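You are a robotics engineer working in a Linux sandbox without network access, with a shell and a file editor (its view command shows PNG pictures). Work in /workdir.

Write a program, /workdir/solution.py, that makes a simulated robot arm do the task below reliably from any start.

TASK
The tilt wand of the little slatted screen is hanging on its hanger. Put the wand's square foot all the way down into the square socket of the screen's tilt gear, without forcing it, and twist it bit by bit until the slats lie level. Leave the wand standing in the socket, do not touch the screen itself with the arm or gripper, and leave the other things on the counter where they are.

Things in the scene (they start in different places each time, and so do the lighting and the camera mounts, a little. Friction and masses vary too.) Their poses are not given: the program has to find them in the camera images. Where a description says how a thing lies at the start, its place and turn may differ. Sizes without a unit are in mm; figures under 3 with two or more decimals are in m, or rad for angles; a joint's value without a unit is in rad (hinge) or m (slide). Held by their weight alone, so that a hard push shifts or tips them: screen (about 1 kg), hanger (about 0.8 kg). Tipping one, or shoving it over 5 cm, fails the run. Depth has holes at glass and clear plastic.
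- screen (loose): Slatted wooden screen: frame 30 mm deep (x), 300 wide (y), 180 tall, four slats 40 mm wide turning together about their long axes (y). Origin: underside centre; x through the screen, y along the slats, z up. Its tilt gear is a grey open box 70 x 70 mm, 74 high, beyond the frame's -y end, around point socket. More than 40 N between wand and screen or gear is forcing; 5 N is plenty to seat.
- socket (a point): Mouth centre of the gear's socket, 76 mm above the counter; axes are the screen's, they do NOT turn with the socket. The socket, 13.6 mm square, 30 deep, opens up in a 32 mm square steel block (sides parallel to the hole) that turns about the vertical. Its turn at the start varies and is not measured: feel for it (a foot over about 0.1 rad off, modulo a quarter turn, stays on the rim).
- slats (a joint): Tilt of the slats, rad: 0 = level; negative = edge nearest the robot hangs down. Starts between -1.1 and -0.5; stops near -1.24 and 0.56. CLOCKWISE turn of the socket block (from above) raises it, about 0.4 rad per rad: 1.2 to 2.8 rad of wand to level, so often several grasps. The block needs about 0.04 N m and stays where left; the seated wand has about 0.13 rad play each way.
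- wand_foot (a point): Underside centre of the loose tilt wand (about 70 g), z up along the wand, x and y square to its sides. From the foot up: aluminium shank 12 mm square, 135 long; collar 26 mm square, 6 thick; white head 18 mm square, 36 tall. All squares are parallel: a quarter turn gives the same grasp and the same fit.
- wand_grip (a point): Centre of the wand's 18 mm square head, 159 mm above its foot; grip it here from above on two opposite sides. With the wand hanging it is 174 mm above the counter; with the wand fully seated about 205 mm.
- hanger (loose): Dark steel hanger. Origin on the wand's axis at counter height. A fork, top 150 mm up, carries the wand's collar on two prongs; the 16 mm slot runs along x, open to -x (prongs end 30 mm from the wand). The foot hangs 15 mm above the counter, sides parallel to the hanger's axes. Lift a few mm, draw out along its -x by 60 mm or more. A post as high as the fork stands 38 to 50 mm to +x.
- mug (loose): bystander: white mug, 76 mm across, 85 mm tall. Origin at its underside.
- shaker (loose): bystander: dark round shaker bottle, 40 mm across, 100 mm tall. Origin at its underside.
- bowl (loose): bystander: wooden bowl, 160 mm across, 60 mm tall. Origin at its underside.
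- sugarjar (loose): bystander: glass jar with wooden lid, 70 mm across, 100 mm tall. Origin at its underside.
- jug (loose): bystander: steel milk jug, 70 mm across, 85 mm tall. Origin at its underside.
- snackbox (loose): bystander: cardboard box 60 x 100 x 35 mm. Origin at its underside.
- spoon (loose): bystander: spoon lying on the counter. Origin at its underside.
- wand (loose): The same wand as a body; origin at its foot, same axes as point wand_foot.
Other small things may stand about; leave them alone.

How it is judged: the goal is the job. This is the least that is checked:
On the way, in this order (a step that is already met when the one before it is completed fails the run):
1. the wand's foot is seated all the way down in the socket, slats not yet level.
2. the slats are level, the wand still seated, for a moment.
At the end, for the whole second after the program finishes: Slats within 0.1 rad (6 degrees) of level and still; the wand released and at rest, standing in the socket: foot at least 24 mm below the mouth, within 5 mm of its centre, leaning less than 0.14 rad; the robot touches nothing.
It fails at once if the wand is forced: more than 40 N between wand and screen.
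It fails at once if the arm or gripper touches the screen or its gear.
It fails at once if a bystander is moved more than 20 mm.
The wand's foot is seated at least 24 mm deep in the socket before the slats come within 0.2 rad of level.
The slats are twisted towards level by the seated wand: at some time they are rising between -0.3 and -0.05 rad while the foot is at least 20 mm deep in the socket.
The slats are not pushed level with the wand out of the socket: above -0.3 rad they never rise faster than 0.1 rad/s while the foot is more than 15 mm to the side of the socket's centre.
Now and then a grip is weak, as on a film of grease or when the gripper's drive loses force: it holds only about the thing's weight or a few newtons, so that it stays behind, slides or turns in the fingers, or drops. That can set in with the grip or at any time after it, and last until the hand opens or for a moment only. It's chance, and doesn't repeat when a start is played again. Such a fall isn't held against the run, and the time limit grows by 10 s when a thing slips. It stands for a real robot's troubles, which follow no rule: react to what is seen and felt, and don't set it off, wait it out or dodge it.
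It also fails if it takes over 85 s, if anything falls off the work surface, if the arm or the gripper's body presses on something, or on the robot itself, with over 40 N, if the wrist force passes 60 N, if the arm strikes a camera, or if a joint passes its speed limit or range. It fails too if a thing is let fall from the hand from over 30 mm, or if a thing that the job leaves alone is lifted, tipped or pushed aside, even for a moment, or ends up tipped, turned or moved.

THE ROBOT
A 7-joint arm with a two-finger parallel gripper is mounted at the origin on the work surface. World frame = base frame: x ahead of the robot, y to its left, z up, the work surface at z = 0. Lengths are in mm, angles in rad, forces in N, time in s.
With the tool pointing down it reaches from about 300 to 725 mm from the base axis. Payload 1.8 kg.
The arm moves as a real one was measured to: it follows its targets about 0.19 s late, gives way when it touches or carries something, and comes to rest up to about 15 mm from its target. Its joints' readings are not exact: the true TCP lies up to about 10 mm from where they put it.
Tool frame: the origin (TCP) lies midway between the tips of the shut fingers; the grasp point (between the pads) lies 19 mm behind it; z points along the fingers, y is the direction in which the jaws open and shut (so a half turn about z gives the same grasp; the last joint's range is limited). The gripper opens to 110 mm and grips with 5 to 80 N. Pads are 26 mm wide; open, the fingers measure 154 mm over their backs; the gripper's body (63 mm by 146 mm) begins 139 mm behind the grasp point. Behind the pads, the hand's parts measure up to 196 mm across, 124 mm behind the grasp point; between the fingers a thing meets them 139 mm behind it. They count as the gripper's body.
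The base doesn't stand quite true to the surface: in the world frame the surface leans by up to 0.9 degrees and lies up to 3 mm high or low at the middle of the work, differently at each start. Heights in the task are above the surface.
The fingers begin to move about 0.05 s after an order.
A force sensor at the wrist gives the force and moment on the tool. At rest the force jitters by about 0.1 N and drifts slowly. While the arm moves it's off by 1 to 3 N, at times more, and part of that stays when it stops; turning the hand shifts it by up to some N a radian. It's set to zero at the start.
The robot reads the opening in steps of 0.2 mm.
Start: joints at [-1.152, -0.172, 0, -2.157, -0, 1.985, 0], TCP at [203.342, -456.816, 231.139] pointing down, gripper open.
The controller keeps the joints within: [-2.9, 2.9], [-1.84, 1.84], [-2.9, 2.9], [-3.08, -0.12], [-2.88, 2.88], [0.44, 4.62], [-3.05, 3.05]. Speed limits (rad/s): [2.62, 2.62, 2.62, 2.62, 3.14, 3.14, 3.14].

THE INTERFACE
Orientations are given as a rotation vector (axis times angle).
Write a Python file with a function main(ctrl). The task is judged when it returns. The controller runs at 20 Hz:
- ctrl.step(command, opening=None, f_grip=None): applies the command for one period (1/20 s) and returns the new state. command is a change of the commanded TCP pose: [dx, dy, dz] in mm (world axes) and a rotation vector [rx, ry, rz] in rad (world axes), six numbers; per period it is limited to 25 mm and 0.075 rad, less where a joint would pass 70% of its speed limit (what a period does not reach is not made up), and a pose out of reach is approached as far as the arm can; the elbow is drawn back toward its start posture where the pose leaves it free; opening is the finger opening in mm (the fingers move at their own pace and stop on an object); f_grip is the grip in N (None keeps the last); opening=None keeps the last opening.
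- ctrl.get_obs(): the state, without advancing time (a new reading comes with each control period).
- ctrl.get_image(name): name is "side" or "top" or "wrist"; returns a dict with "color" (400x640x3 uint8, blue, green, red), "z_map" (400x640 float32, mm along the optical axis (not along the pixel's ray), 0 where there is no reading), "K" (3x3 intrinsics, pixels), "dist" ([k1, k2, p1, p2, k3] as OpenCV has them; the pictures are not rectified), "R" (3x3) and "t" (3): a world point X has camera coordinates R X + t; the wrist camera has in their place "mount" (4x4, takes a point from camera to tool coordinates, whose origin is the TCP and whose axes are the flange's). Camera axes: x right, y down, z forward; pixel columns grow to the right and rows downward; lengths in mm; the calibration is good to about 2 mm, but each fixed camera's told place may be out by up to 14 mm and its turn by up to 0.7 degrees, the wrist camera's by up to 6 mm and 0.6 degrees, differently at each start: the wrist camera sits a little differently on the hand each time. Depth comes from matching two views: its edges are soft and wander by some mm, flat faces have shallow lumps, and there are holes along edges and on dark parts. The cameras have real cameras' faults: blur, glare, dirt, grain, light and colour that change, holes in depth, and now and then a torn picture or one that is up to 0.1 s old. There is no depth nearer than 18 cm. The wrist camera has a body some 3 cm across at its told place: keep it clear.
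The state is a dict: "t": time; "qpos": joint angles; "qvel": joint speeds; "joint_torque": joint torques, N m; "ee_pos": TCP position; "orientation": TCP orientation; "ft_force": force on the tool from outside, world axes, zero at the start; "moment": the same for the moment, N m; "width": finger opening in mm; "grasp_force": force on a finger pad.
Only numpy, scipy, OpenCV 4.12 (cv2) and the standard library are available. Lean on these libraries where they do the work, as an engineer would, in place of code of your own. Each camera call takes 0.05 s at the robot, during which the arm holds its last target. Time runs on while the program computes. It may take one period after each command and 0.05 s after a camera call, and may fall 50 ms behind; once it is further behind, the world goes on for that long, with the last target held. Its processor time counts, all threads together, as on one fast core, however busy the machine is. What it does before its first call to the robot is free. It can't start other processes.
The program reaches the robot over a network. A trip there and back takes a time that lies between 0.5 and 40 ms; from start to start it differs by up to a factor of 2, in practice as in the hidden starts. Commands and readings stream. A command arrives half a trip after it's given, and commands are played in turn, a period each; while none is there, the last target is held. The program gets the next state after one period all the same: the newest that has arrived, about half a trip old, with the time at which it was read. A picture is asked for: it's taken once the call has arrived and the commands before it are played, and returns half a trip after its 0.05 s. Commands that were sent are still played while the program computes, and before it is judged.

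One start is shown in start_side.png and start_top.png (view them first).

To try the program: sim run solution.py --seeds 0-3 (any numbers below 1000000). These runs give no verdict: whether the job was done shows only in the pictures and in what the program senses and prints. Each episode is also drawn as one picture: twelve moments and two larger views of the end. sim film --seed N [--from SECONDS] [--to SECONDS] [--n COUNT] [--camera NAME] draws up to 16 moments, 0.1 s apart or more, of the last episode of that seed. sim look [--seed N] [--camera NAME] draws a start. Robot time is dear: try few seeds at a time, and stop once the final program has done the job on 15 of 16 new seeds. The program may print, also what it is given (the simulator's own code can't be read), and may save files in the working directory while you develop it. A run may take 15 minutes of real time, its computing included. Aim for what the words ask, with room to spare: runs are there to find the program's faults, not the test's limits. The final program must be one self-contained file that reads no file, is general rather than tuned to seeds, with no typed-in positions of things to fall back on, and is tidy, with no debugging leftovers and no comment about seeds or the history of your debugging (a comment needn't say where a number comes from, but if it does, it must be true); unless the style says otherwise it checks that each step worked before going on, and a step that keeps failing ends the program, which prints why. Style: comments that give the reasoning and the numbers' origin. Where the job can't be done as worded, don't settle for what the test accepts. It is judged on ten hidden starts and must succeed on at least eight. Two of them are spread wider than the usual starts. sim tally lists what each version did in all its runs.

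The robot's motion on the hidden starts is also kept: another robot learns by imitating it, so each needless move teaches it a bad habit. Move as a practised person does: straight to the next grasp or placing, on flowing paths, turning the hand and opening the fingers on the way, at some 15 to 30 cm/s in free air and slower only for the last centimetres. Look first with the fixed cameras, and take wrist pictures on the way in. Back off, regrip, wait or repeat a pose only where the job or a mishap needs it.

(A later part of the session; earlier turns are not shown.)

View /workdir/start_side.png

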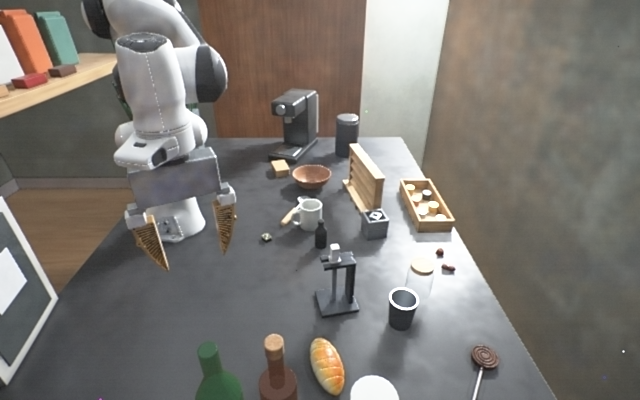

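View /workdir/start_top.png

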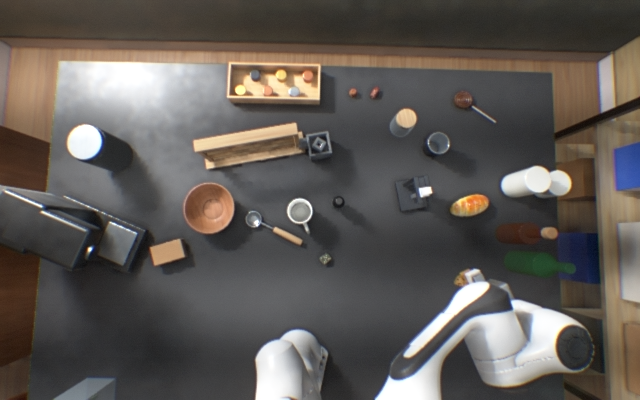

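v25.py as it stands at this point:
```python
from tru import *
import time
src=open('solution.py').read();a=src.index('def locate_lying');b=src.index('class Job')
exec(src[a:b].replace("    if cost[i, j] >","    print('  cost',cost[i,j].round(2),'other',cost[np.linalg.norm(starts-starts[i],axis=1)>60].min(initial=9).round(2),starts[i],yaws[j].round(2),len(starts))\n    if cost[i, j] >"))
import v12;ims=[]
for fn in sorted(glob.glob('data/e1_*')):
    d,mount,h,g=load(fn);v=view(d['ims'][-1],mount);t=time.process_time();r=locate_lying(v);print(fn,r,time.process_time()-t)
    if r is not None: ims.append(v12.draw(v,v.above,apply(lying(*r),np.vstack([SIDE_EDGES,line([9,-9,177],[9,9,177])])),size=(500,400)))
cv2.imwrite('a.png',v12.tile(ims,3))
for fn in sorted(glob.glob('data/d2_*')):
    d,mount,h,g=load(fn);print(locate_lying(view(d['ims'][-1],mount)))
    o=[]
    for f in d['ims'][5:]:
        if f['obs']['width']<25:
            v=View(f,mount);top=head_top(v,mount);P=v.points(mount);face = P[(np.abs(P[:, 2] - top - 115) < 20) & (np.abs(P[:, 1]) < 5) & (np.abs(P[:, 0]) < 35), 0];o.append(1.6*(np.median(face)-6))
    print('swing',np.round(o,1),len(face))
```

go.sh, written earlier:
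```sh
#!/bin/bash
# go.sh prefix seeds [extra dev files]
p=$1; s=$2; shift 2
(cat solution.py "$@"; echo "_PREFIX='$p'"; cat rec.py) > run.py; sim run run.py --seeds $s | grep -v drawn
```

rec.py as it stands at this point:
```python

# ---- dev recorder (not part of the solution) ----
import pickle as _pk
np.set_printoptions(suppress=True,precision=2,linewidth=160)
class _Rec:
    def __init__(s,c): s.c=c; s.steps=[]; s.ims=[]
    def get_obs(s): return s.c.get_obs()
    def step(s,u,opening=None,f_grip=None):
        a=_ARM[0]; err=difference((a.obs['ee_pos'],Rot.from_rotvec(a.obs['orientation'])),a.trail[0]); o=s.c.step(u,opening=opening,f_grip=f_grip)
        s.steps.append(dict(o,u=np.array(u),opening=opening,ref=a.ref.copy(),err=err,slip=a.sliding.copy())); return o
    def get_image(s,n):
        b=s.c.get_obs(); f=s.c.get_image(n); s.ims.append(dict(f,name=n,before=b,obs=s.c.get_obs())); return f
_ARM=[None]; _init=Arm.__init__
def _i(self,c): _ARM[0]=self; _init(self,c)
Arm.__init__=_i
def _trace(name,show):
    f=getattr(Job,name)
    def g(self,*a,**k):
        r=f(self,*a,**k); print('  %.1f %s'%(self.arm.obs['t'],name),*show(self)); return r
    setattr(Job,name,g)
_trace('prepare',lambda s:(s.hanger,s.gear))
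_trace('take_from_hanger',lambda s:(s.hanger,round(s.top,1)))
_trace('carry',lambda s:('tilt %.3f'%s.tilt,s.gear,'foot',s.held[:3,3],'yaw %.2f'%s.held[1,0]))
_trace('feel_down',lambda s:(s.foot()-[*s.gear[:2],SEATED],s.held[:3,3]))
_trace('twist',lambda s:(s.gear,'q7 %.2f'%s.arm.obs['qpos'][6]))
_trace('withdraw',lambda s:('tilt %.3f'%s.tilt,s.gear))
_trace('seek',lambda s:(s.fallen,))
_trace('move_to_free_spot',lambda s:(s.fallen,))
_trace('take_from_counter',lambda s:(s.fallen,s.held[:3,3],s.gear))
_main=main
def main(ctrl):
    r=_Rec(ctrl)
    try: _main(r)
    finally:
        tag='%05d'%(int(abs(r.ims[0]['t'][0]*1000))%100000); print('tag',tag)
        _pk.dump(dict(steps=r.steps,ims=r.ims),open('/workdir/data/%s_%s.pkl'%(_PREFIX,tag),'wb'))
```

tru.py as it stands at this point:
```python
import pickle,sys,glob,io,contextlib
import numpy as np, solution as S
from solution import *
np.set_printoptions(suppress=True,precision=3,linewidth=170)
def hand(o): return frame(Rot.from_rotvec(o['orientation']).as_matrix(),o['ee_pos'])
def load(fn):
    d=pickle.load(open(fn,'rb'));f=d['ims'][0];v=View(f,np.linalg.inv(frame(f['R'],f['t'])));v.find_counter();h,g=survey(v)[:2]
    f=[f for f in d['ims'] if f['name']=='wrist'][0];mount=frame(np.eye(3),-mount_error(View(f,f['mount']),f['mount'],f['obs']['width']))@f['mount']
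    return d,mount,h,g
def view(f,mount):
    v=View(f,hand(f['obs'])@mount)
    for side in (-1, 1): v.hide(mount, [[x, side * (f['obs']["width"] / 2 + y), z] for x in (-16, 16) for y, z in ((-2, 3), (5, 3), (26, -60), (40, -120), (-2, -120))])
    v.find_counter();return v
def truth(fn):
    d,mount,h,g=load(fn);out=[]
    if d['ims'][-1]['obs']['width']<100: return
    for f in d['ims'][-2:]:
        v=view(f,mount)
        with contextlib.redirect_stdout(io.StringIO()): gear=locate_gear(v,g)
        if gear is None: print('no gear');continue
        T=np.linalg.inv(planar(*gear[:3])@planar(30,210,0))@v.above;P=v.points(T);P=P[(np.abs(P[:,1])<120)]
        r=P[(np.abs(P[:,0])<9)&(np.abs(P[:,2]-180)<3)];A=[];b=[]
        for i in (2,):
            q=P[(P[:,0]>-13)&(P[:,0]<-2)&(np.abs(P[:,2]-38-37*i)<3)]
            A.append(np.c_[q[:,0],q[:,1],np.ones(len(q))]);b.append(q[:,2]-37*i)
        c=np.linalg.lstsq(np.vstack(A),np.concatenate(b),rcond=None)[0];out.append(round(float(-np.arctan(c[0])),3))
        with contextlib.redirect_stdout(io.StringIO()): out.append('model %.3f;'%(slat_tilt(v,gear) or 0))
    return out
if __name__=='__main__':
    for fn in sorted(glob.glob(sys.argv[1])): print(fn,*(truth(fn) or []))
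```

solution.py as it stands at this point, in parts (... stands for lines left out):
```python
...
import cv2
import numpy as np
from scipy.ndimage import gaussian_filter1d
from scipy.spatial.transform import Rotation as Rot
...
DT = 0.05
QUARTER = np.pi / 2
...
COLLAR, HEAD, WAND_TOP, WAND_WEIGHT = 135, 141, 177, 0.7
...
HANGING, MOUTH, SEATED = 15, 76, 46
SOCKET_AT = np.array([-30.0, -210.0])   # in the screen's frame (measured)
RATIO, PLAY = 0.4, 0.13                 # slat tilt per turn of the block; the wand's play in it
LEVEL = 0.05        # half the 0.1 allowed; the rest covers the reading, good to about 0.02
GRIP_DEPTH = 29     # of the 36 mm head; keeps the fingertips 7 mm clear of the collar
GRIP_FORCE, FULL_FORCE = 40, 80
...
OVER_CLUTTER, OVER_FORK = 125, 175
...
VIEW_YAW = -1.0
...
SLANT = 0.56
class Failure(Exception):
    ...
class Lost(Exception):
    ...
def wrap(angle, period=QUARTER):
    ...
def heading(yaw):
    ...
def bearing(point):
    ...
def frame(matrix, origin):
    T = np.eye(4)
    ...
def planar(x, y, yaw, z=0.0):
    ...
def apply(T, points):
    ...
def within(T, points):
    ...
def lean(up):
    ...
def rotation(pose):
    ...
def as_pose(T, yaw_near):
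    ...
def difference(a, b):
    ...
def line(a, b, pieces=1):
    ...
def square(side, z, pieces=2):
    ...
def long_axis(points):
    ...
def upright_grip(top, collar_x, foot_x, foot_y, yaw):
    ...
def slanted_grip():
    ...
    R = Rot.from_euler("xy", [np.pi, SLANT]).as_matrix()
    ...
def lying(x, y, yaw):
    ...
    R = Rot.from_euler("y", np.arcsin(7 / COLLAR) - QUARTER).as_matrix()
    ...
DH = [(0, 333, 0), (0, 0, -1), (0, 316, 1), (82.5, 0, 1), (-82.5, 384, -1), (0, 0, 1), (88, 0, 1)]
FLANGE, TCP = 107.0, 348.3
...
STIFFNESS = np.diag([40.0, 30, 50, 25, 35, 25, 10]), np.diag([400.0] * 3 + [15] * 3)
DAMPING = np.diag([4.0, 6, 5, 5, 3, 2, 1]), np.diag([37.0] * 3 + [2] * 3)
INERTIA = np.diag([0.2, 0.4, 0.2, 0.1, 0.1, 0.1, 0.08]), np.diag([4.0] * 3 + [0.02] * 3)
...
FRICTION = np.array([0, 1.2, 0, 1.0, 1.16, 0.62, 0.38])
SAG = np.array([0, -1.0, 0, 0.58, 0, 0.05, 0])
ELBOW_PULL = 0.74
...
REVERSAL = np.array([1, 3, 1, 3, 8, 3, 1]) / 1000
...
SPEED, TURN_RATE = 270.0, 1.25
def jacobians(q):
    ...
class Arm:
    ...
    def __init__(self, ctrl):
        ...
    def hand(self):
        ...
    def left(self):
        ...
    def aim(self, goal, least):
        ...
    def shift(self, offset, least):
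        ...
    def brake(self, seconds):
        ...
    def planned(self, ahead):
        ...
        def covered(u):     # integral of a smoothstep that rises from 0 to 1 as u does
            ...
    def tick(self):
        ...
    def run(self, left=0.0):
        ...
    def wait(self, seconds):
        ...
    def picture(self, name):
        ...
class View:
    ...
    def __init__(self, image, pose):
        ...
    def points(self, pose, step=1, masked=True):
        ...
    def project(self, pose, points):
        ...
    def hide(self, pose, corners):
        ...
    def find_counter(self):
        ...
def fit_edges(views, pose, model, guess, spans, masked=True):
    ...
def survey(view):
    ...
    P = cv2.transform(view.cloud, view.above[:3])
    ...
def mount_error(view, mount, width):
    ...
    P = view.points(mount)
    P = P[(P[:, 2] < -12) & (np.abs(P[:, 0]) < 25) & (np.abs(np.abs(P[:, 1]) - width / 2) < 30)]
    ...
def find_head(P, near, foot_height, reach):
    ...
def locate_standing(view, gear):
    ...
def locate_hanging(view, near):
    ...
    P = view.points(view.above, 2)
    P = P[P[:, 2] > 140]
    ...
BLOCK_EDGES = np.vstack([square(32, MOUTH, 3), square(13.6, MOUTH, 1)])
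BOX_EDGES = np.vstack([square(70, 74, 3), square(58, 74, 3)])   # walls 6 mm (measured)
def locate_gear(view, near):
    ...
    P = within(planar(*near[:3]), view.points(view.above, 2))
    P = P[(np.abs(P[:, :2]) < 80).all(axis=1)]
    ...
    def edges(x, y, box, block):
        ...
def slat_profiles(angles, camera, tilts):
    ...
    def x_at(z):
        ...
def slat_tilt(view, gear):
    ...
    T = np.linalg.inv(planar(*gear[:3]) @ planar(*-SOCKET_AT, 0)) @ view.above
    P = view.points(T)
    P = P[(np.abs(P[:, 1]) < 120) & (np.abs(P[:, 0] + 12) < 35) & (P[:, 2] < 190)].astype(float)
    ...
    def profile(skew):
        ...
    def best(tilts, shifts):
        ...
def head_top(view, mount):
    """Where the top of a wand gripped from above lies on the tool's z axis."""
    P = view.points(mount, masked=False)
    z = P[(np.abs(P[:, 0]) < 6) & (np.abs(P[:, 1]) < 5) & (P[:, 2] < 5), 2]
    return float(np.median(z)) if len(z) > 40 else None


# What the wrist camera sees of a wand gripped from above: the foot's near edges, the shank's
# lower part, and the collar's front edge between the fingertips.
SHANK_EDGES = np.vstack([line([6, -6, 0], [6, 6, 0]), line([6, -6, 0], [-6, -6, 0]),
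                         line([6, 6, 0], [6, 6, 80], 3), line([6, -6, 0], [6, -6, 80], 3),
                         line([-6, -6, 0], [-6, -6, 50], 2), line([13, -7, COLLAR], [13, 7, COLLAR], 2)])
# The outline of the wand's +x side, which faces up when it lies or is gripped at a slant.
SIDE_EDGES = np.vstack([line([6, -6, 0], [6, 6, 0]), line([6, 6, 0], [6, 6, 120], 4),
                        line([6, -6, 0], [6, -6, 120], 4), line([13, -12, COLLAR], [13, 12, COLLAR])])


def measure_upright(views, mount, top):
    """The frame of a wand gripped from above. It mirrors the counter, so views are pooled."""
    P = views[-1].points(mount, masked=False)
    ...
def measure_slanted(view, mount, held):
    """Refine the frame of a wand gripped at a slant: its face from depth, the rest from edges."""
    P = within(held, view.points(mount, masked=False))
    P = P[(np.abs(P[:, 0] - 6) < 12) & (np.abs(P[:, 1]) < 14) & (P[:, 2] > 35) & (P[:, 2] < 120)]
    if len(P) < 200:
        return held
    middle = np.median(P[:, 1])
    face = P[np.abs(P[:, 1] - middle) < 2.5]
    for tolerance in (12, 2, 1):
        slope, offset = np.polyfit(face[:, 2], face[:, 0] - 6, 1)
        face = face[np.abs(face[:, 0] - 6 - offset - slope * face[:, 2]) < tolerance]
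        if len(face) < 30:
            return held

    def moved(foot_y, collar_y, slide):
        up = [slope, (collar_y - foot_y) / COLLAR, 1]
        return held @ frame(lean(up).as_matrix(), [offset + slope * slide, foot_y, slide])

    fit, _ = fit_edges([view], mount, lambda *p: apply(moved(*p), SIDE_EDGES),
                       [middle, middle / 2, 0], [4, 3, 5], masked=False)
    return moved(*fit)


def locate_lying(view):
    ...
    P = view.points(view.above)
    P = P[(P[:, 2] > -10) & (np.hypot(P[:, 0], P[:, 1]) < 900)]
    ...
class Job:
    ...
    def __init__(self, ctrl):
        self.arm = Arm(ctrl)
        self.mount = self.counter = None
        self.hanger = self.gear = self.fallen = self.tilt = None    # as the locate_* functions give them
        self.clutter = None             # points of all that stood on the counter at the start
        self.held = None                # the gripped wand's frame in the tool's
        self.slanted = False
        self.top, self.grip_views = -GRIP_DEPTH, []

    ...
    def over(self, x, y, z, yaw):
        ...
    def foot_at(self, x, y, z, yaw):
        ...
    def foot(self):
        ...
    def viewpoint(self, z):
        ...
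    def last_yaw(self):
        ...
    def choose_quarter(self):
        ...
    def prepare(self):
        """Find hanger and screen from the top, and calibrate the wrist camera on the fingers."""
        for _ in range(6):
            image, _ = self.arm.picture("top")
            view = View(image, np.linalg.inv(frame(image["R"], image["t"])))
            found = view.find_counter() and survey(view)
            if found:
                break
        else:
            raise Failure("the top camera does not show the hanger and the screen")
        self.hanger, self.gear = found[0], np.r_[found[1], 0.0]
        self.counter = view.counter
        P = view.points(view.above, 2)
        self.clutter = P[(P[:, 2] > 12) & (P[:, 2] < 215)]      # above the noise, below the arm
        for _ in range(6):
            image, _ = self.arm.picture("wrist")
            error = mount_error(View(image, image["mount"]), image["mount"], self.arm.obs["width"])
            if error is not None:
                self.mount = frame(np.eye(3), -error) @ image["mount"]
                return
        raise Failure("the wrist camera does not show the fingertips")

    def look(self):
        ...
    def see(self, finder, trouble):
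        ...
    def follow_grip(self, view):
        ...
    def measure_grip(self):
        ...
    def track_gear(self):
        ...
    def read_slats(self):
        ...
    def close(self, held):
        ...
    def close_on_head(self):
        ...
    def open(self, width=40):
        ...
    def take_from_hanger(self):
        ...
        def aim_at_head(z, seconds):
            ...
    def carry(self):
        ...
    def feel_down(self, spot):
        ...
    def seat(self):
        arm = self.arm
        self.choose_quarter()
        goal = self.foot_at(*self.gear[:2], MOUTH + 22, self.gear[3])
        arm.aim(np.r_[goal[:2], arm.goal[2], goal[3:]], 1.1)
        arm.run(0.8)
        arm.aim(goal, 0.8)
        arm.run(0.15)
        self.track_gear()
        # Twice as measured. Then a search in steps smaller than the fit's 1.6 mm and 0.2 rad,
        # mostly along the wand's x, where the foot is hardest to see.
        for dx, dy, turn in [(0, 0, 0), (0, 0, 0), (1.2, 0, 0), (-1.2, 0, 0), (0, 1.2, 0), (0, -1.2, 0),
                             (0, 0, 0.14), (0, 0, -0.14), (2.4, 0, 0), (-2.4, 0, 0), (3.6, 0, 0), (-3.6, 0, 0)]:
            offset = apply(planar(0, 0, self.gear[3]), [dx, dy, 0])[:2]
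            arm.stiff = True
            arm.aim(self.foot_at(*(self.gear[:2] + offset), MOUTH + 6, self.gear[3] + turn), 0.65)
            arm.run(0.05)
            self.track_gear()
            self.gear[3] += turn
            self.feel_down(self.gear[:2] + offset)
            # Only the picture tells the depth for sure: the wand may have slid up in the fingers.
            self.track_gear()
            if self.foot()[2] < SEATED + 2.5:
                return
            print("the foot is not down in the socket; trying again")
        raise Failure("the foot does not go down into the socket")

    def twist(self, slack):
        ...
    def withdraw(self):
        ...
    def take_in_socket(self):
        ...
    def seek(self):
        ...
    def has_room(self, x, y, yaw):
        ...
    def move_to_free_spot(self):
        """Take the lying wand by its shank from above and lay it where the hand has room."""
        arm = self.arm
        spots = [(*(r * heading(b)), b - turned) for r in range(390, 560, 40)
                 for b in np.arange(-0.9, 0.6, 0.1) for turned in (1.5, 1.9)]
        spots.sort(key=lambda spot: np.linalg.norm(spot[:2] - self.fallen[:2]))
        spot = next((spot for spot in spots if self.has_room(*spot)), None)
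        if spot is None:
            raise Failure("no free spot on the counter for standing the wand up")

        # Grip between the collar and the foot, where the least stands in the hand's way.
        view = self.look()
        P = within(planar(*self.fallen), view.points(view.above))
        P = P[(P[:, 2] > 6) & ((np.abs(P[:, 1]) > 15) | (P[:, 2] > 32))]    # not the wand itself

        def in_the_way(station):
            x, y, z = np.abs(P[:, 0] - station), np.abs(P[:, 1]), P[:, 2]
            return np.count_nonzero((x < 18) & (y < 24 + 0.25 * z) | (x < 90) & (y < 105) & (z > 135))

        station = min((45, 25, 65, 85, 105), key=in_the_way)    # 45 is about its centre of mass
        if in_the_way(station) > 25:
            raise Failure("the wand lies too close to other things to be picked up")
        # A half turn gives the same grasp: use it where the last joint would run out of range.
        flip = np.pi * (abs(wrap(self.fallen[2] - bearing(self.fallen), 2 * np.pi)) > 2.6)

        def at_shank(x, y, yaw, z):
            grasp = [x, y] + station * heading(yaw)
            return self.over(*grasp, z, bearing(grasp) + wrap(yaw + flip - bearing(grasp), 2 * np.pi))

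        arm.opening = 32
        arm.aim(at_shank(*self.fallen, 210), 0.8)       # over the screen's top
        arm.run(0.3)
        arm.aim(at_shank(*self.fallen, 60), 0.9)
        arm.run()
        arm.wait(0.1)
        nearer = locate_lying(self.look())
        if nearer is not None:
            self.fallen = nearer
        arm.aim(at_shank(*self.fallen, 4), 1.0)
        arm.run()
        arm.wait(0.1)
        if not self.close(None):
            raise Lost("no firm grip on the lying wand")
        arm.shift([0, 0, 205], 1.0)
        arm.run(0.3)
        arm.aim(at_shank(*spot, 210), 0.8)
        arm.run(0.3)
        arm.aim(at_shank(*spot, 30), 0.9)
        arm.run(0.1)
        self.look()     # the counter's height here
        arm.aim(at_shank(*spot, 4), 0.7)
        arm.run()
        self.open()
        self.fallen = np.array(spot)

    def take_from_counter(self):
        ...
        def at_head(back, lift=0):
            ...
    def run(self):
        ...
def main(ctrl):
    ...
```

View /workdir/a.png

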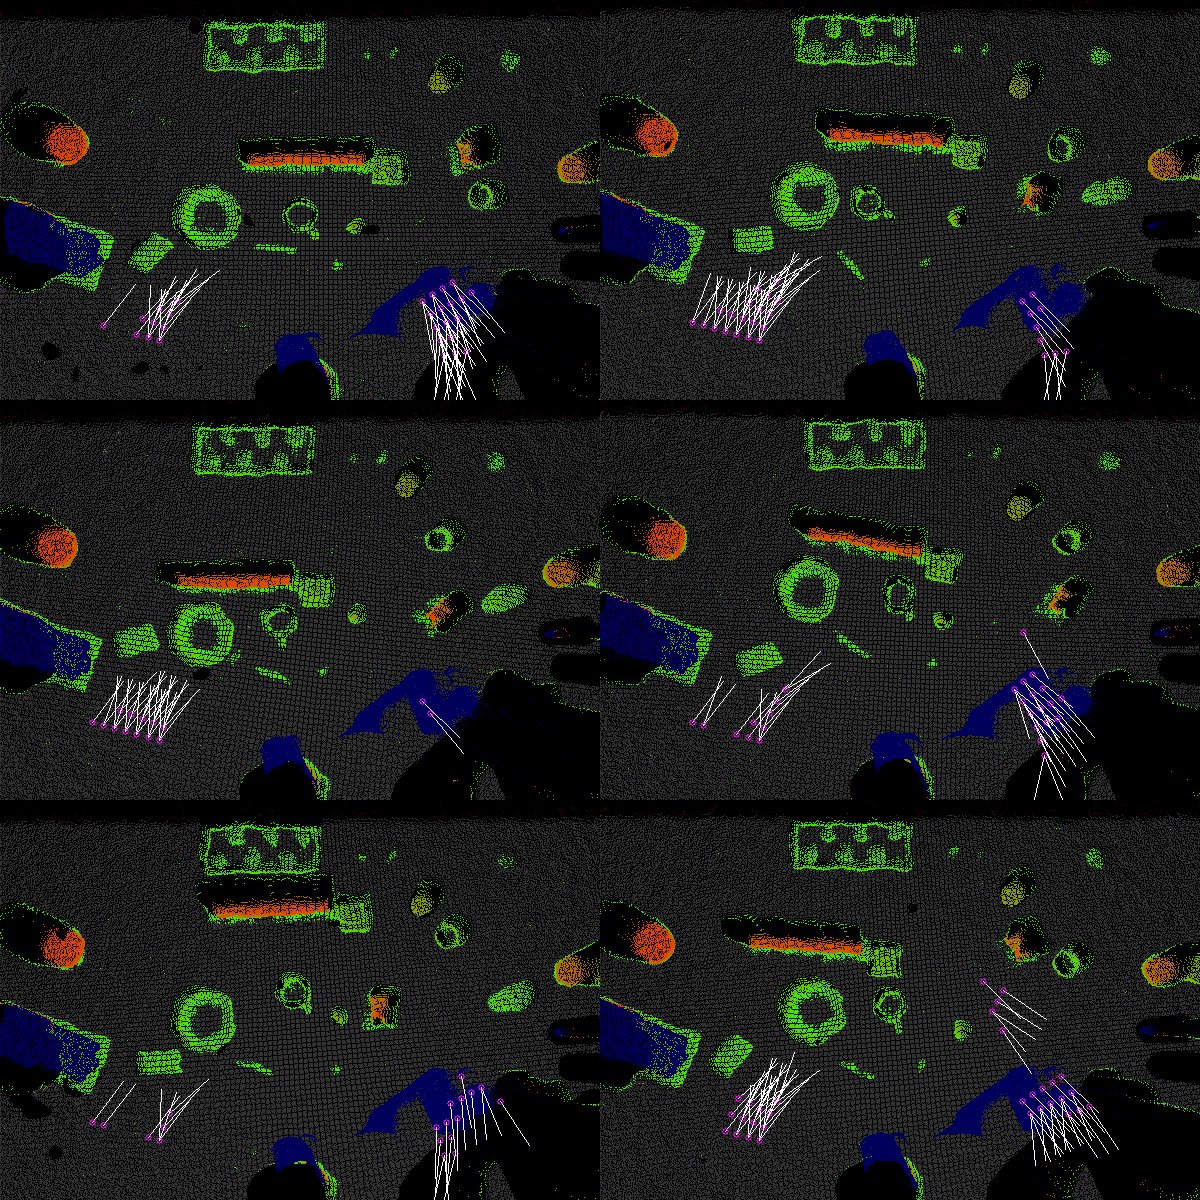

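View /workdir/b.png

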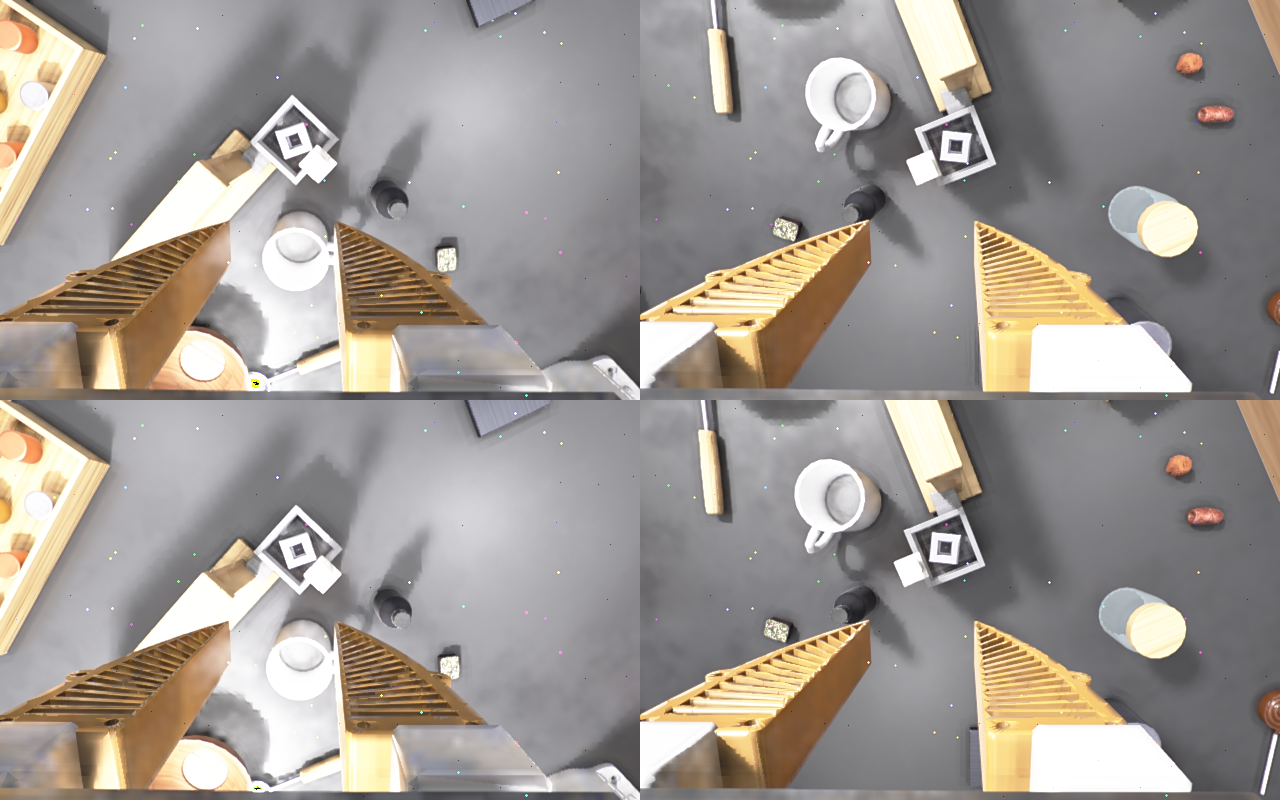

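```bash
cd /workdir && python3 - <<'E'
s=open('solution.py').read()
s=s.replace('''        for _ in range(6):
            image, _ = self.arm.picture("top")
            view = View(image, np.linalg.inv(frame(image["R"], image["t"])))
            found = view.find_counter() and survey(view)
            if found:
                break
        else:
            raise Failure("the top camera does not show the hanger and the screen")
        self.hanger, self.gear = found[0], np.r_[found[1], 0.0]
        self.counter = view.counter
        P = view.points(view.above, 2)
        self.clutter = P[(P[:, 2] > 12) & (P[:, 2] < 215)]      # above the noise, below the arm
''','''        for _ in range(6):
            view = self.look_from_top()
            found = view and survey(view)
            if found:
                break
        else:
            raise Failure("the top camera does not show the hanger and the screen")
        self.hanger, self.gear = found[0], np.r_[found[1], 0.0]
        self.counter = view.counter
''')
s=s.replace('''    # Looking

''','''    # Looking

    def look_from_top(self):
        """A top picture, or None if it is unusable. What stands on the counter is remembered."""
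        image, _ = self.arm.picture("top")
        view = View(image, np.linalg.inv(frame(image["R"], image["t"])))
        if not view.find_counter():
            return None
        P = view.points(view.above, 2)
        self.clutter = np.vstack([self.clutter, P[(P[:, 2] > 12) & (P[:, 2] < 215)]])   # over the noise, under the arm
        return view

''')
s=s.replace("self.clutter = None             # points of all that stood on the counter at the start","self.clutter = np.empty((0, 3))     # points of the things on the counter")
s=s.replace("self.held = None                # the gripped wand's frame in the tool's","self.held = None                    # the gripped wand's frame in the tool's")
s=s.replace('''        spots = [(*(r * heading(b)), b - turned) for r in range(390, 560, 40)
                 for b in np.arange(-0.9, 0.6, 0.1) for turned in (1.5, 1.9)]
''','''        self.look_from_top()    # shows what the arm hid at the start
        spots = [(*(r * heading(b)), b - turned) for r in range(390, 560, 40)
                 for b in np.arange(-1.2, 1.25, 0.1) for turned in (1.5, 1.9)]
''')
open('solution.py','w').write(s)
r=open('rec.py').read()
r=r.replace("_pk.dump(dict(steps=r.steps,ims=r.ims),open('/workdir/data/%s_%s.pkl'%(_PREFIX,tag),'wb'))","""_pk.dump(dict(steps=r.steps,ims=r.ims[:30]),open('/workdir/data/%s_%s.pkl'%(_PREFIX,tag),'wb'))
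        for k in range(30,len(r.ims),30): _pk.dump(r.ims[k:k+30],open('/workdir/data/%s_%s.pkl.%d'%(_PREFIX,tag,k),'wb'))""")
open('rec.py','w').write(r)
t=open('tru.py').read()
t=t.replace("d=pickle.load(open(fn,'rb'));f=","d=pickle.load(open(fn,'rb'))\n    for k in (30,60,90):\n        if glob.glob(fn+'.%d'%k): d['ims']+=pickle.load(open(fn+'.%d'%k,'rb'))\n    f=")
open('tru.py','w').write(t)
E
rm data/d1_30380.pkl; sed -i 's/^_main=main/_trace("follow_grip",lambda s:(s.held[:3,3],s.held[:3,2],s.held[:3,0]) if s.slanted else (round(s.top,1),))\n_main=main/' rec.py; ./go.sh d2 20,24,25 drop.py
```

```text
seed 20: ran (20.72 s)
  peaks (forces smoothed over 0.04 s; joint_speed as a share of its limit): {'wrist_N': 5.41, 'joint_speed': 0.44}
  printed:
    drop after 1.37
      0.2 prepare [ 574.31 -436.9     0.27] [ 547.93 -227.83    0.02    0.  ]
      4.2 follow_grip -28.7
    the grip on the hanging wand did not hold; gripping again
      6.1 follow_grip -21.4
    the grip on the hanging wand did not hold; gripping again
      7.9 follow_grip -28.9
      7.9 take_from_hanger [ 576.34 -435.2     0.2 ] -28.9
      8.8 follow_grip -28.9
      9.5 follow_grip -29.0
      10.0 follow_grip -28.8
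      10.2 follow_grip -29.0
      10.2 carry tilt -0.900 [ 547.21 -229.11   -0.02    0.71] foot [ -0.88  -0.68 148.  ] yaw -0.01
      12.1 follow_grip -28.9
      12.8 follow_grip -28.9
      14.6 feel_down [ 0.75  0.11 -1.61] [ -0.88  -0.68 148.  ]
      14.7 follow_grip -29.0
      17.4 follow_grip -28.9
      17.4 twist [ 550.03 -224.2    -0.02   -1.53] q7 1.34
      19.3 withdraw tilt -0.020 [ 547.8  -227.97   -0.02    0.03]
    done: the wand stands in the socket, the slats lie at -0.02 rad
    tag 65219
seed 24: ran (10.46 s, 0.07 s of it while the program computed)
  peaks (forces smoothed over 0.04 s; joint_speed as a share of its limit): {'wrist_N': 2.16, 'joint_speed': 0.4}
  printed:
    drop after 3.18
      0.2 prepare [ 426.04 -347.13    2.28] [487.7  -39.9    0.02   0.  ]
      3.7 follow_grip -29.6
      3.7 take_from_hanger [ 432.06 -374.57   -0.88] -29.6
      4.6 follow_grip -29.7
      5.3 follow_grip -29.7
      5.9 follow_grip -29.7
      6.1 follow_grip -29.7
      6.1 carry tilt -0.540 [503.8  -73.65  -0.03  -0.26] foot [  1.25  -0.75 147.26] yaw 0.04
    the wand has left the fingers; looking for it
      8.9 seek [467.79  -5.36  -2.58]
    stopped: the wand lies too close to other things to be picked up
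    tag 14287
seed 25: ran (39.31 s, 0.06 s of it while the program computed)
  peaks (forces smoothed over 0.04 s; joint_speed as a share of its limit): {'wrist_N': 4.96, 'joint_speed': 0.53}
  printed:
    drop after 2.47
      0.2 prepare [ 496.82 -384.06    2.39] [575.93 -14.92  -0.06   0.  ]
      3.9 follow_grip -30.2
      3.9 take_from_hanger [ 508.5  -390.84   -0.8 ] -30.2
      4.8 follow_grip -30.4
      5.6 follow_grip -30.4
      6.3 follow_grip -30.4
    the wand has left the fingers; looking for it
      8.0 seek [299.36  15.13  -1.05]
      16.5 move_to_free_spot [ 420.92 -287.97   -2.5 ]
      23.6 follow_grip [ 77.4    2.02 128.94] [-0.53 -0.01 -0.85] [ 0.85 -0.   -0.53]
      25.3 follow_grip [ 77.18   2.02 129.08] [-0.53 -0.01 -0.85] [ 0.85 -0.   -0.53]
      25.3 take_from_counter [ 425.61 -285.64   -2.48] [ 77.18   2.02 129.08] [583.81 -25.24  -0.11  -0.27]
      26.3 follow_grip [ 76.94   3.43 129.81] [-0.53 -0.02 -0.85] [ 0.85  0.   -0.53]
      27.0 follow_grip [ 77.11   1.96 129.49] [-0.53 -0.01 -0.85] [ 0.85  0.   -0.53]
      28.8 feel_down [1.33 2.54 0.27] [ 77.11   1.96 129.49]
      28.9 follow_grip [ 79.1    3.42 128.83] [-0.54 -0.02 -0.84] [ 0.84 -0.   -0.54]
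      31.0 withdraw tilt -0.565 [592.02 -25.85  -0.11  -0.25]
    the slats lie at -0.56 rad; twisting on
      33.5 follow_grip -29.9
      35.4 follow_grip -29.8
      36.0 follow_grip -29.8
      36.0 twist [590.95 -22.23  -0.1   -1.65] q7 1.80
      37.9 withdraw tilt 0.000 [592.55 -25.32  -0.11  -0.1 ]
    done: the wand stands in the socket, the slats lie at +0.00 rad
    tag 30380
3 run
```

```bash
cd /workdir && export OMP_NUM_THREADS=1; cat > v27.py <<'E'
from tru import *
d,mount,h,g=load('data/d2_30380.pkl')
W=[f for f in d['ims'] if 23<f['obs']['t']<29.5]
held=slanted_grip();out=[];print(held[:3,3])
for f in W:
    v=View(f,np.eye(4));held=measure_slanted(v,mount,held);print(f['obs']['t'],held[:3,3],apply(held,[0,0,135]))
    im=cv2.resize(f['color'][40:300,240:400],None,fx=3,fy=3,interpolation=cv2.INTER_CUBIC)
    for a,b in (v.project(mount,apply(held,SIDE_EDGES))-[240,40]+.5)*3-.5: cv2.line(im,tuple(np.int32(a*16)),tuple(np.int32((a+(b-a)*.5)*16)),(0,0,255),1,cv2.LINE_AA,4)
    out.append(im)
cv2.imwrite('a.png',np.hstack(out))
d,mount,h,g=load('data/d2_14287.pkl');cv2.imwrite('b.png',d['ims'][-1]['color'])
E
python3 v27.py
```

```text
[ 79.469   0.    129.58 ]
23.6333 [ 77.397   2.018 128.94 ] [ 5.458  0.581 14.713]
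25.275 [ 77.177   2.025 129.078] [ 5.37   1.255 14.762]
26.3167 [ 76.938   3.426 129.81 ] [ 5.94   0.258 15.03 ]
27.0167 [ 77.111   1.961 129.491] [ 5.964  0.466 14.77 ]
28.9083 [ 79.1     3.425 128.826] [ 6.064  0.487 15.327]
```

View /workdir/a.png

View /workdir/b.png

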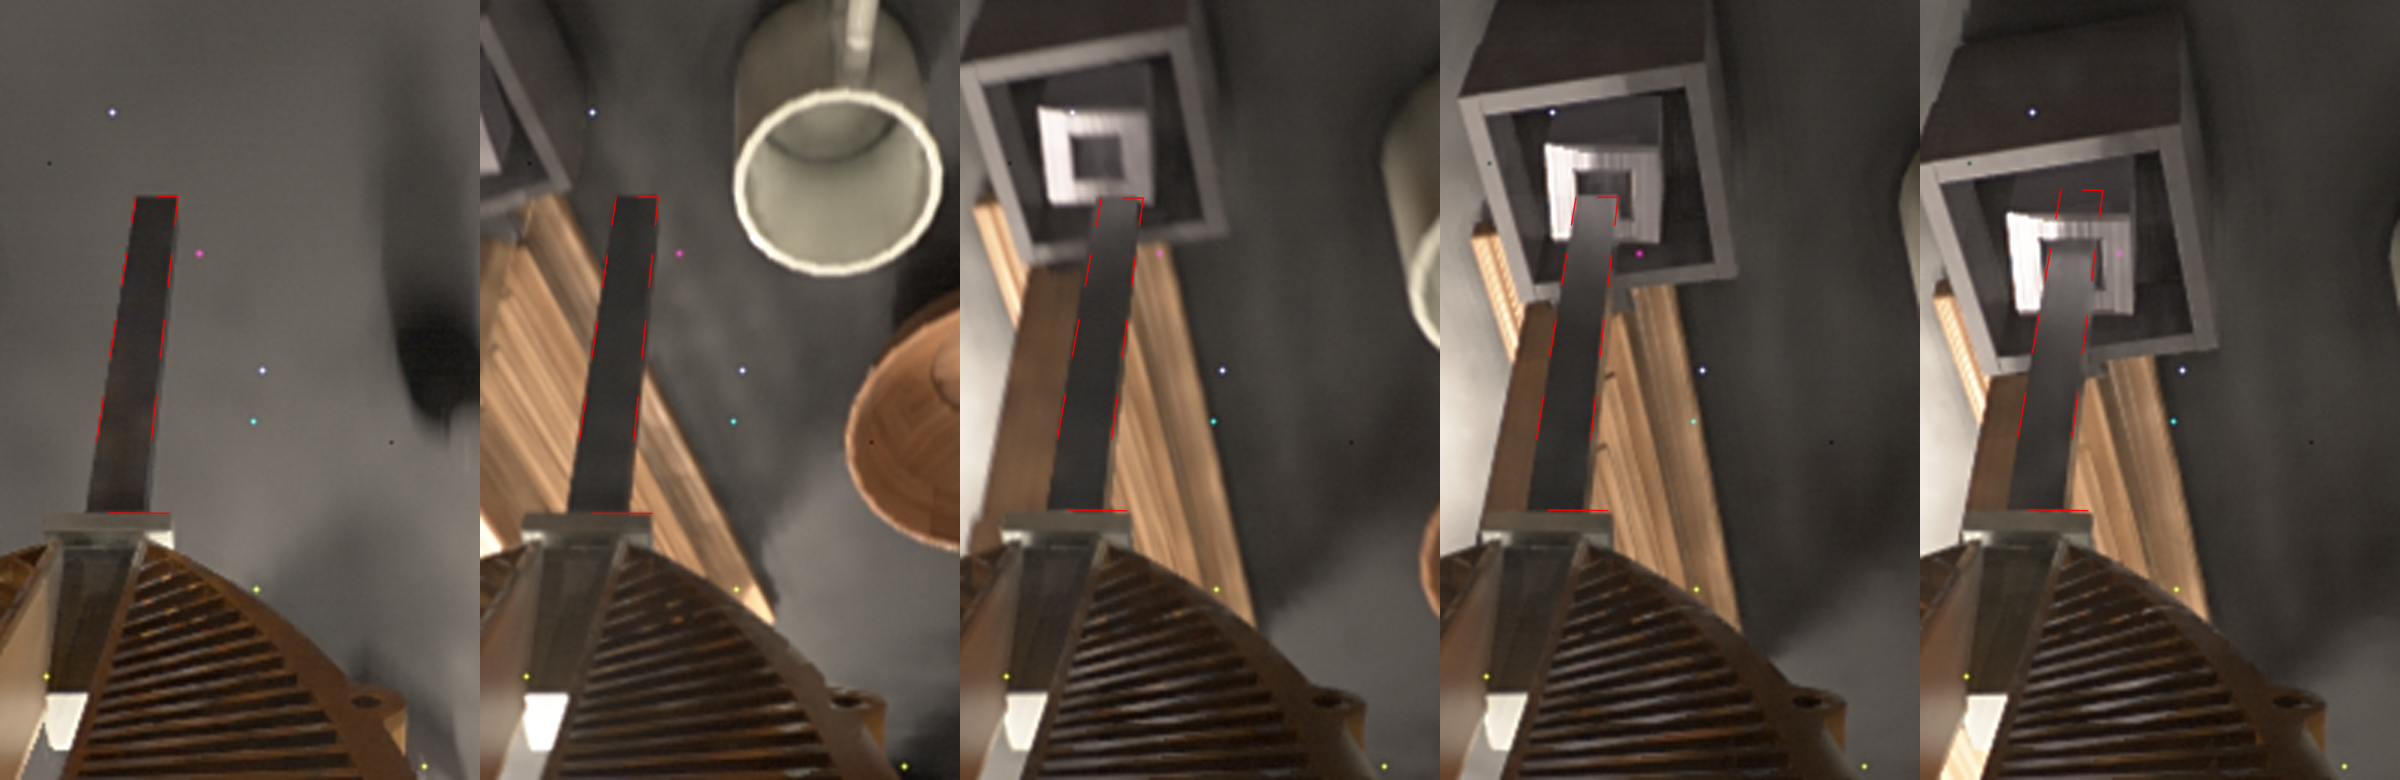

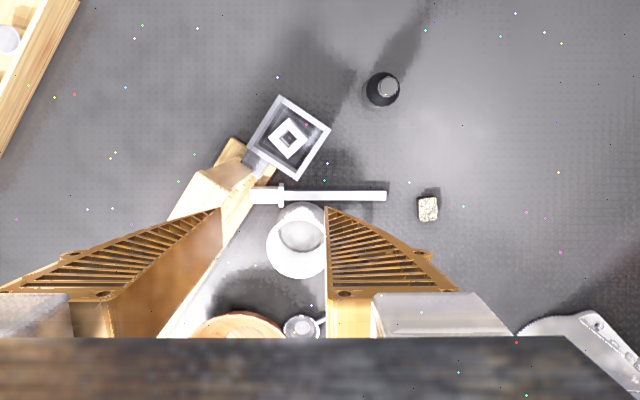

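```bash
cd /workdir && export OMP_NUM_THREADS=1; cat > v28.py <<'E'
from tru import *
d,mount,h,g=load('data/d2_14287.pkl')
v=view(d['ims'][-1],mount);fal=locate_lying(v);print(fal)
P = within(planar(*fal), v.points(v.above))
P = P[(P[:, 2] > 6) & ((np.abs(P[:, 1]) > 15) | (P[:, 2] > 32))]
for st in (25,45,65,85,105,115):
    x, y, z = np.abs(P[:, 0] - st), np.abs(P[:, 1]), P[:, 2]
    a=(x < 18) & (y < 24 + 0.25 * z);b=(x < 90) & (y < 105) & (z > 135);print(st,a.sum(),b.sum(),P[b][:2] if b.any() else '',np.percentile(P[b],[0,100],axis=0) if b.any() else '')
print(d['ims'][-1]['obs']['ee_pos'])
E
python3 v28.py
```

```text
[481.071   3.214  -2.584]
25 583 1355 [[-52.279  48.112 137.96 ]
 [-50.754  48.361 139.889]] [[ -64.953 -100.167  135.162]
 [ 114.84    49.173  355.671]]
45 399 700 [[-44.765  46.044 136.726]
 [-44.139  45.868 135.299]] [[ -44.96  -100.167  135.206]
 [ 133.746   46.044  355.671]]
65 111 49 [[110.649  -1.156 159.933]
 [127.857  -5.337 185.018]] [[ -24.57  -100.167  142.391]
 [ 148.294   36.902  355.671]]
85 5 48 [[110.649  -1.156 159.933]
 [127.857  -5.337 185.018]] [[ -0.475 -76.74  142.391]
 [166.156  36.902 355.671]]
105 32 47 [[110.649  -1.156 159.933]
 [127.857  -5.337 185.018]] [[ 15.913 -76.74  142.391]
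 [182.013  36.902 356.761]]
115 43 41 [[110.649  -1.156 159.933]
 [127.857  -5.337 185.018]] [[ 29.457 -36.599 142.391]
 [182.013  36.902 356.761]]
[467.928 -39.09  304.622]
```

```bash
cd /workdir && python3 - <<'E'
s=open('solution.py').read()
s=s.replace('''        P = P[(P[:, 2] > 6) & ((np.abs(P[:, 1]) > 15) | (P[:, 2] > 32))]    # not the wand itself
''','''        P = P[(P[:, 2] > np.where(np.abs(P[:, 1]) < 15, 32, 6)) & (P[:, 2] < 215)]  # not counter, wand or hand
''')
s=s.replace('''        if in_the_way(station) > 25:
''','''        if in_the_way(station) > 60:    # stray depth accounts for a few dozen points
''')
s=s.replace('''line([6, -6, 0], [6, -6, 120], 4), line([13, -12, COLLAR], [13, 12, COLLAR])])''','''line([6, -6, 0], [6, -6, 120], 4), line([13, -12, COLLAR], [13, 12, COLLAR]),
                        line([13, -12, HEAD], [13, 12, HEAD])])''')
s=s.replace("[middle, middle / 2, 0], [4, 3, 5], masked=False)","[middle, middle / 2, 0], [4, 3, 8], masked=False)")
s=s.replace('''            self.track_gear()
            if self.foot()[2] < SEATED + 2.5:
                return
''','''            # A slanted grip is measured less well, but that wand is let go next and settles.
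            self.track_gear()
            if self.foot()[2] < SEATED + (10 if self.slanted else 2.5):
                return
''')
open('solution.py','w').write(s)
E
cat > drop.py <<'E'

# dev only: let the wand slide out somewhere on the carry
_tick=Arm.tick; _st={}
_carry=Job.carry
def _carry2(self):
    _st.setdefault('at',self.arm.obs['t']+0.7+(abs(self.mount[0,3])*7.31%1)*2.0); print('drop at',round(_st['at'],2)); _carry(self)
Job.carry=_carry2
def _tick2(self):
    if self.holding and 'done' not in _st and self.obs['t']>_st.get('at',99):
        _st.setdefault('n',0); _st['n']+=1; self.opening=20
        if _st['n']>5: self.opening=0; _st['done']=1
    _tick(self)
Arm.tick=_tick2
E
sed -i '/_trace("follow_grip"/d' rec.py
export OMP_NUM_THREADS=1; python3 v27.py; python3 v25.py | tail; ./go.sh d3 26-29 drop.py
```

```text
[ 79.469   0.    129.58 ]
23.6333 [ 77.237   2.018 128.686] [ 5.298  0.581 14.459]
25.275 [ 77.37    2.03  129.412] [ 5.582  1.261 15.085]
26.3167 [ 76.914   3.411 129.69 ] [ 5.867  0.253 14.94 ]
27.0167 [ 77.03    1.95  129.389] [ 5.899  0.462 14.658]
28.9083 [ 79.065   4.623 128.765] [ 6.049 -0.025 15.31 ]
None
swing [1.  1.8 1.1 1.6 1.9 1.7 2.  2.8] 128
  cost 2.14 other 2.29 [694.5  58.5] 1.54 78
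None
swing [1.2 0.9 2.  1.8 1.1 1.6 1.4 0.7 0.6] 145
  cost 2.44 other 2.63 [787.5 115.5] 1.34 305
None
swing [ nan  0.4  0.4  0.3  1.1 -0.4  0.3 -1.5  0.9] 147
  cost 2.39 other 2.43 [748.5 190.5] -1.62 258
None
seed 26: ran (21.86 s, 0.11 s of it while the program computed)
  peaks (forces smoothed over 0.04 s; joint_speed as a share of its limit): {'wrist_N': 2.14, 'joint_speed': 0.42}
  printed:
      0.1 prepare [ 527.38 -388.41    2.93] [ 653.9  -132.2     0.09    0.  ]
      4.1 take_from_hanger [ 548.76 -404.83   -0.27] -31.0
    drop at 6.27
      6.4 carry tilt -0.530 [ 675.38 -151.92    0.05   -0.22] foot [  0.75  -0.75 146.04] yaw 0.05
    the wand has left the fingers; looking for it
    stopped: the wand is not on the hanger, in the socket or flat on the counter
    tag 29657
seed 27: ran (44.63 s, 0.21 s of it while the program computed)
  peaks (forces smoothed over 0.04 s; joint_speed as a share of its limit): {'wrist_N': 5.68, 'joint_speed': 0.5}
  printed:
      0.2 prepare [ 346.2  -396.42    2.4 ] [ 579.26 -158.87    0.06    0.  ]
      3.3 take_from_hanger [ 333.87 -397.04   -0.72] -30.6
    drop at 4.58
    the wand has left the fingers; looking for it
      6.7 seek [ 495.47 -194.96   -2.71]
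      17.0 move_to_free_spot [210.72 328.17  -0.9 ]
      27.0 take_from_counter [212.53 331.07  -0.89] [ 71.22   2.08 121.27] [ 567.85 -160.14    0.04   -0.66]
      30.0 feel_down [ 2.33  1.1  10.21] [ 71.75   2.58 121.47]
    the foot is not down in the socket; trying again
      31.9 feel_down [1.8  0.65 2.05] [ 76.27   2.75 128.93]
      34.5 withdraw tilt -1.005 [ 574.05 -169.11    0.03   -0.68]
    the slats lie at -1.00 rad; twisting on
      41.2 twist [ 574.35 -163.24    0.04   -1.6 ] q7 1.52
      43.2 withdraw tilt 0.030 [ 575.06 -169.11    0.03   -0.06]
    done: the wand stands in the socket, the slats lie at +0.03 rad
    tag 40662
seed 28: ran (42.42 s, 0.07 s of it while the program computed)
  peaks (forces smoothed over 0.04 s; joint_speed as a share of its limit): {'wrist_N': 4.9, 'joint_speed': 0.5}
  printed:
      0.2 prepare [ 517.21 -294.16    0.26] [634.03 -71.59   0.16   0.  ]
      4.2 take_from_hanger [ 518.61 -322.93    0.12] -29.9
    drop at 6.37
      6.7 carry tilt -0.600 [ 639.97 -109.75    0.11   -0.01] foot [ -6.     0.   153.47] yaw 0.04
    the wand has left the fingers; looking for it
      8.6 seek [ 418.33 -177.9     0.72]
      19.2 move_to_free_spot [ 299.58 -308.46   -2.3 ]
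      28.1 take_from_counter [ 304.5  -306.39   -2.29] [ 62.97   0.39 129.81] [ 629.99 -102.56    0.12   -0.01]
      31.7 feel_down [2.7  5.59 0.22] [ 65.56   1.5  135.37]
      34.0 withdraw tilt -0.590 [ 640.11 -107.11    0.12    0.01]
    the slats lie at -0.59 rad; twisting on
      39.1 twist [ 638.57 -101.26    0.12   -1.49] q7 1.52
      41.0 withdraw tilt 0.030 [ 640.41 -106.62    0.12    0.08]
    done: the wand stands in the socket, the slats lie at +0.03 rad
    tag 16564
seed 29: ran (8.71 s, 0.06 s of it while the program computed)
  peaks (forces smoothed over 0.04 s; joint_speed as a share of its limit): {'wrist_N': 1.84, 'joint_speed': 0.29}
  printed:
      0.1 prepare [ 495.75 -306.46    3.09] [ 603.62 -141.89    0.21    0.  ]
      4.1 take_from_hanger [ 497.5  -318.55   -0.2 ] -29.6
    drop at 5.14
    the wand has left the fingers; looking for it
      7.2 seek [ 528.39 -157.33   -2.33]
    stopped: the wand lies too close to other things to be picked up
    tag 09745
4 run
numpy/_core/fromnumeric.py:3860: RuntimeWarning: Mean of empty slice.
  return _methods._mean(a, axis=axis, dtype=dtype,
numpy/_core/_methods.py:144: RuntimeWarning: invalid value encountered in divide
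  ret = ret.dtype.type(ret / rcount)
Traceback (most recent call last):
  File "/workdir/v25.py", line 15, in <module>
    v=View(f,mount);top=head_top(v,mount);P=v.points(mount);face = P[(np.abs(P[:, 2] - top - 115) < 20) & (np.abs(P[:, 1]) < 5) & (np.abs(P[:, 0]) < 35), 0];o.append(1.6*(np.median(face)-6))
                                                                             ~~~~~~~~^~~~~
TypeError: unsupported operand type(s) for -: 'float' and 'NoneType'
```

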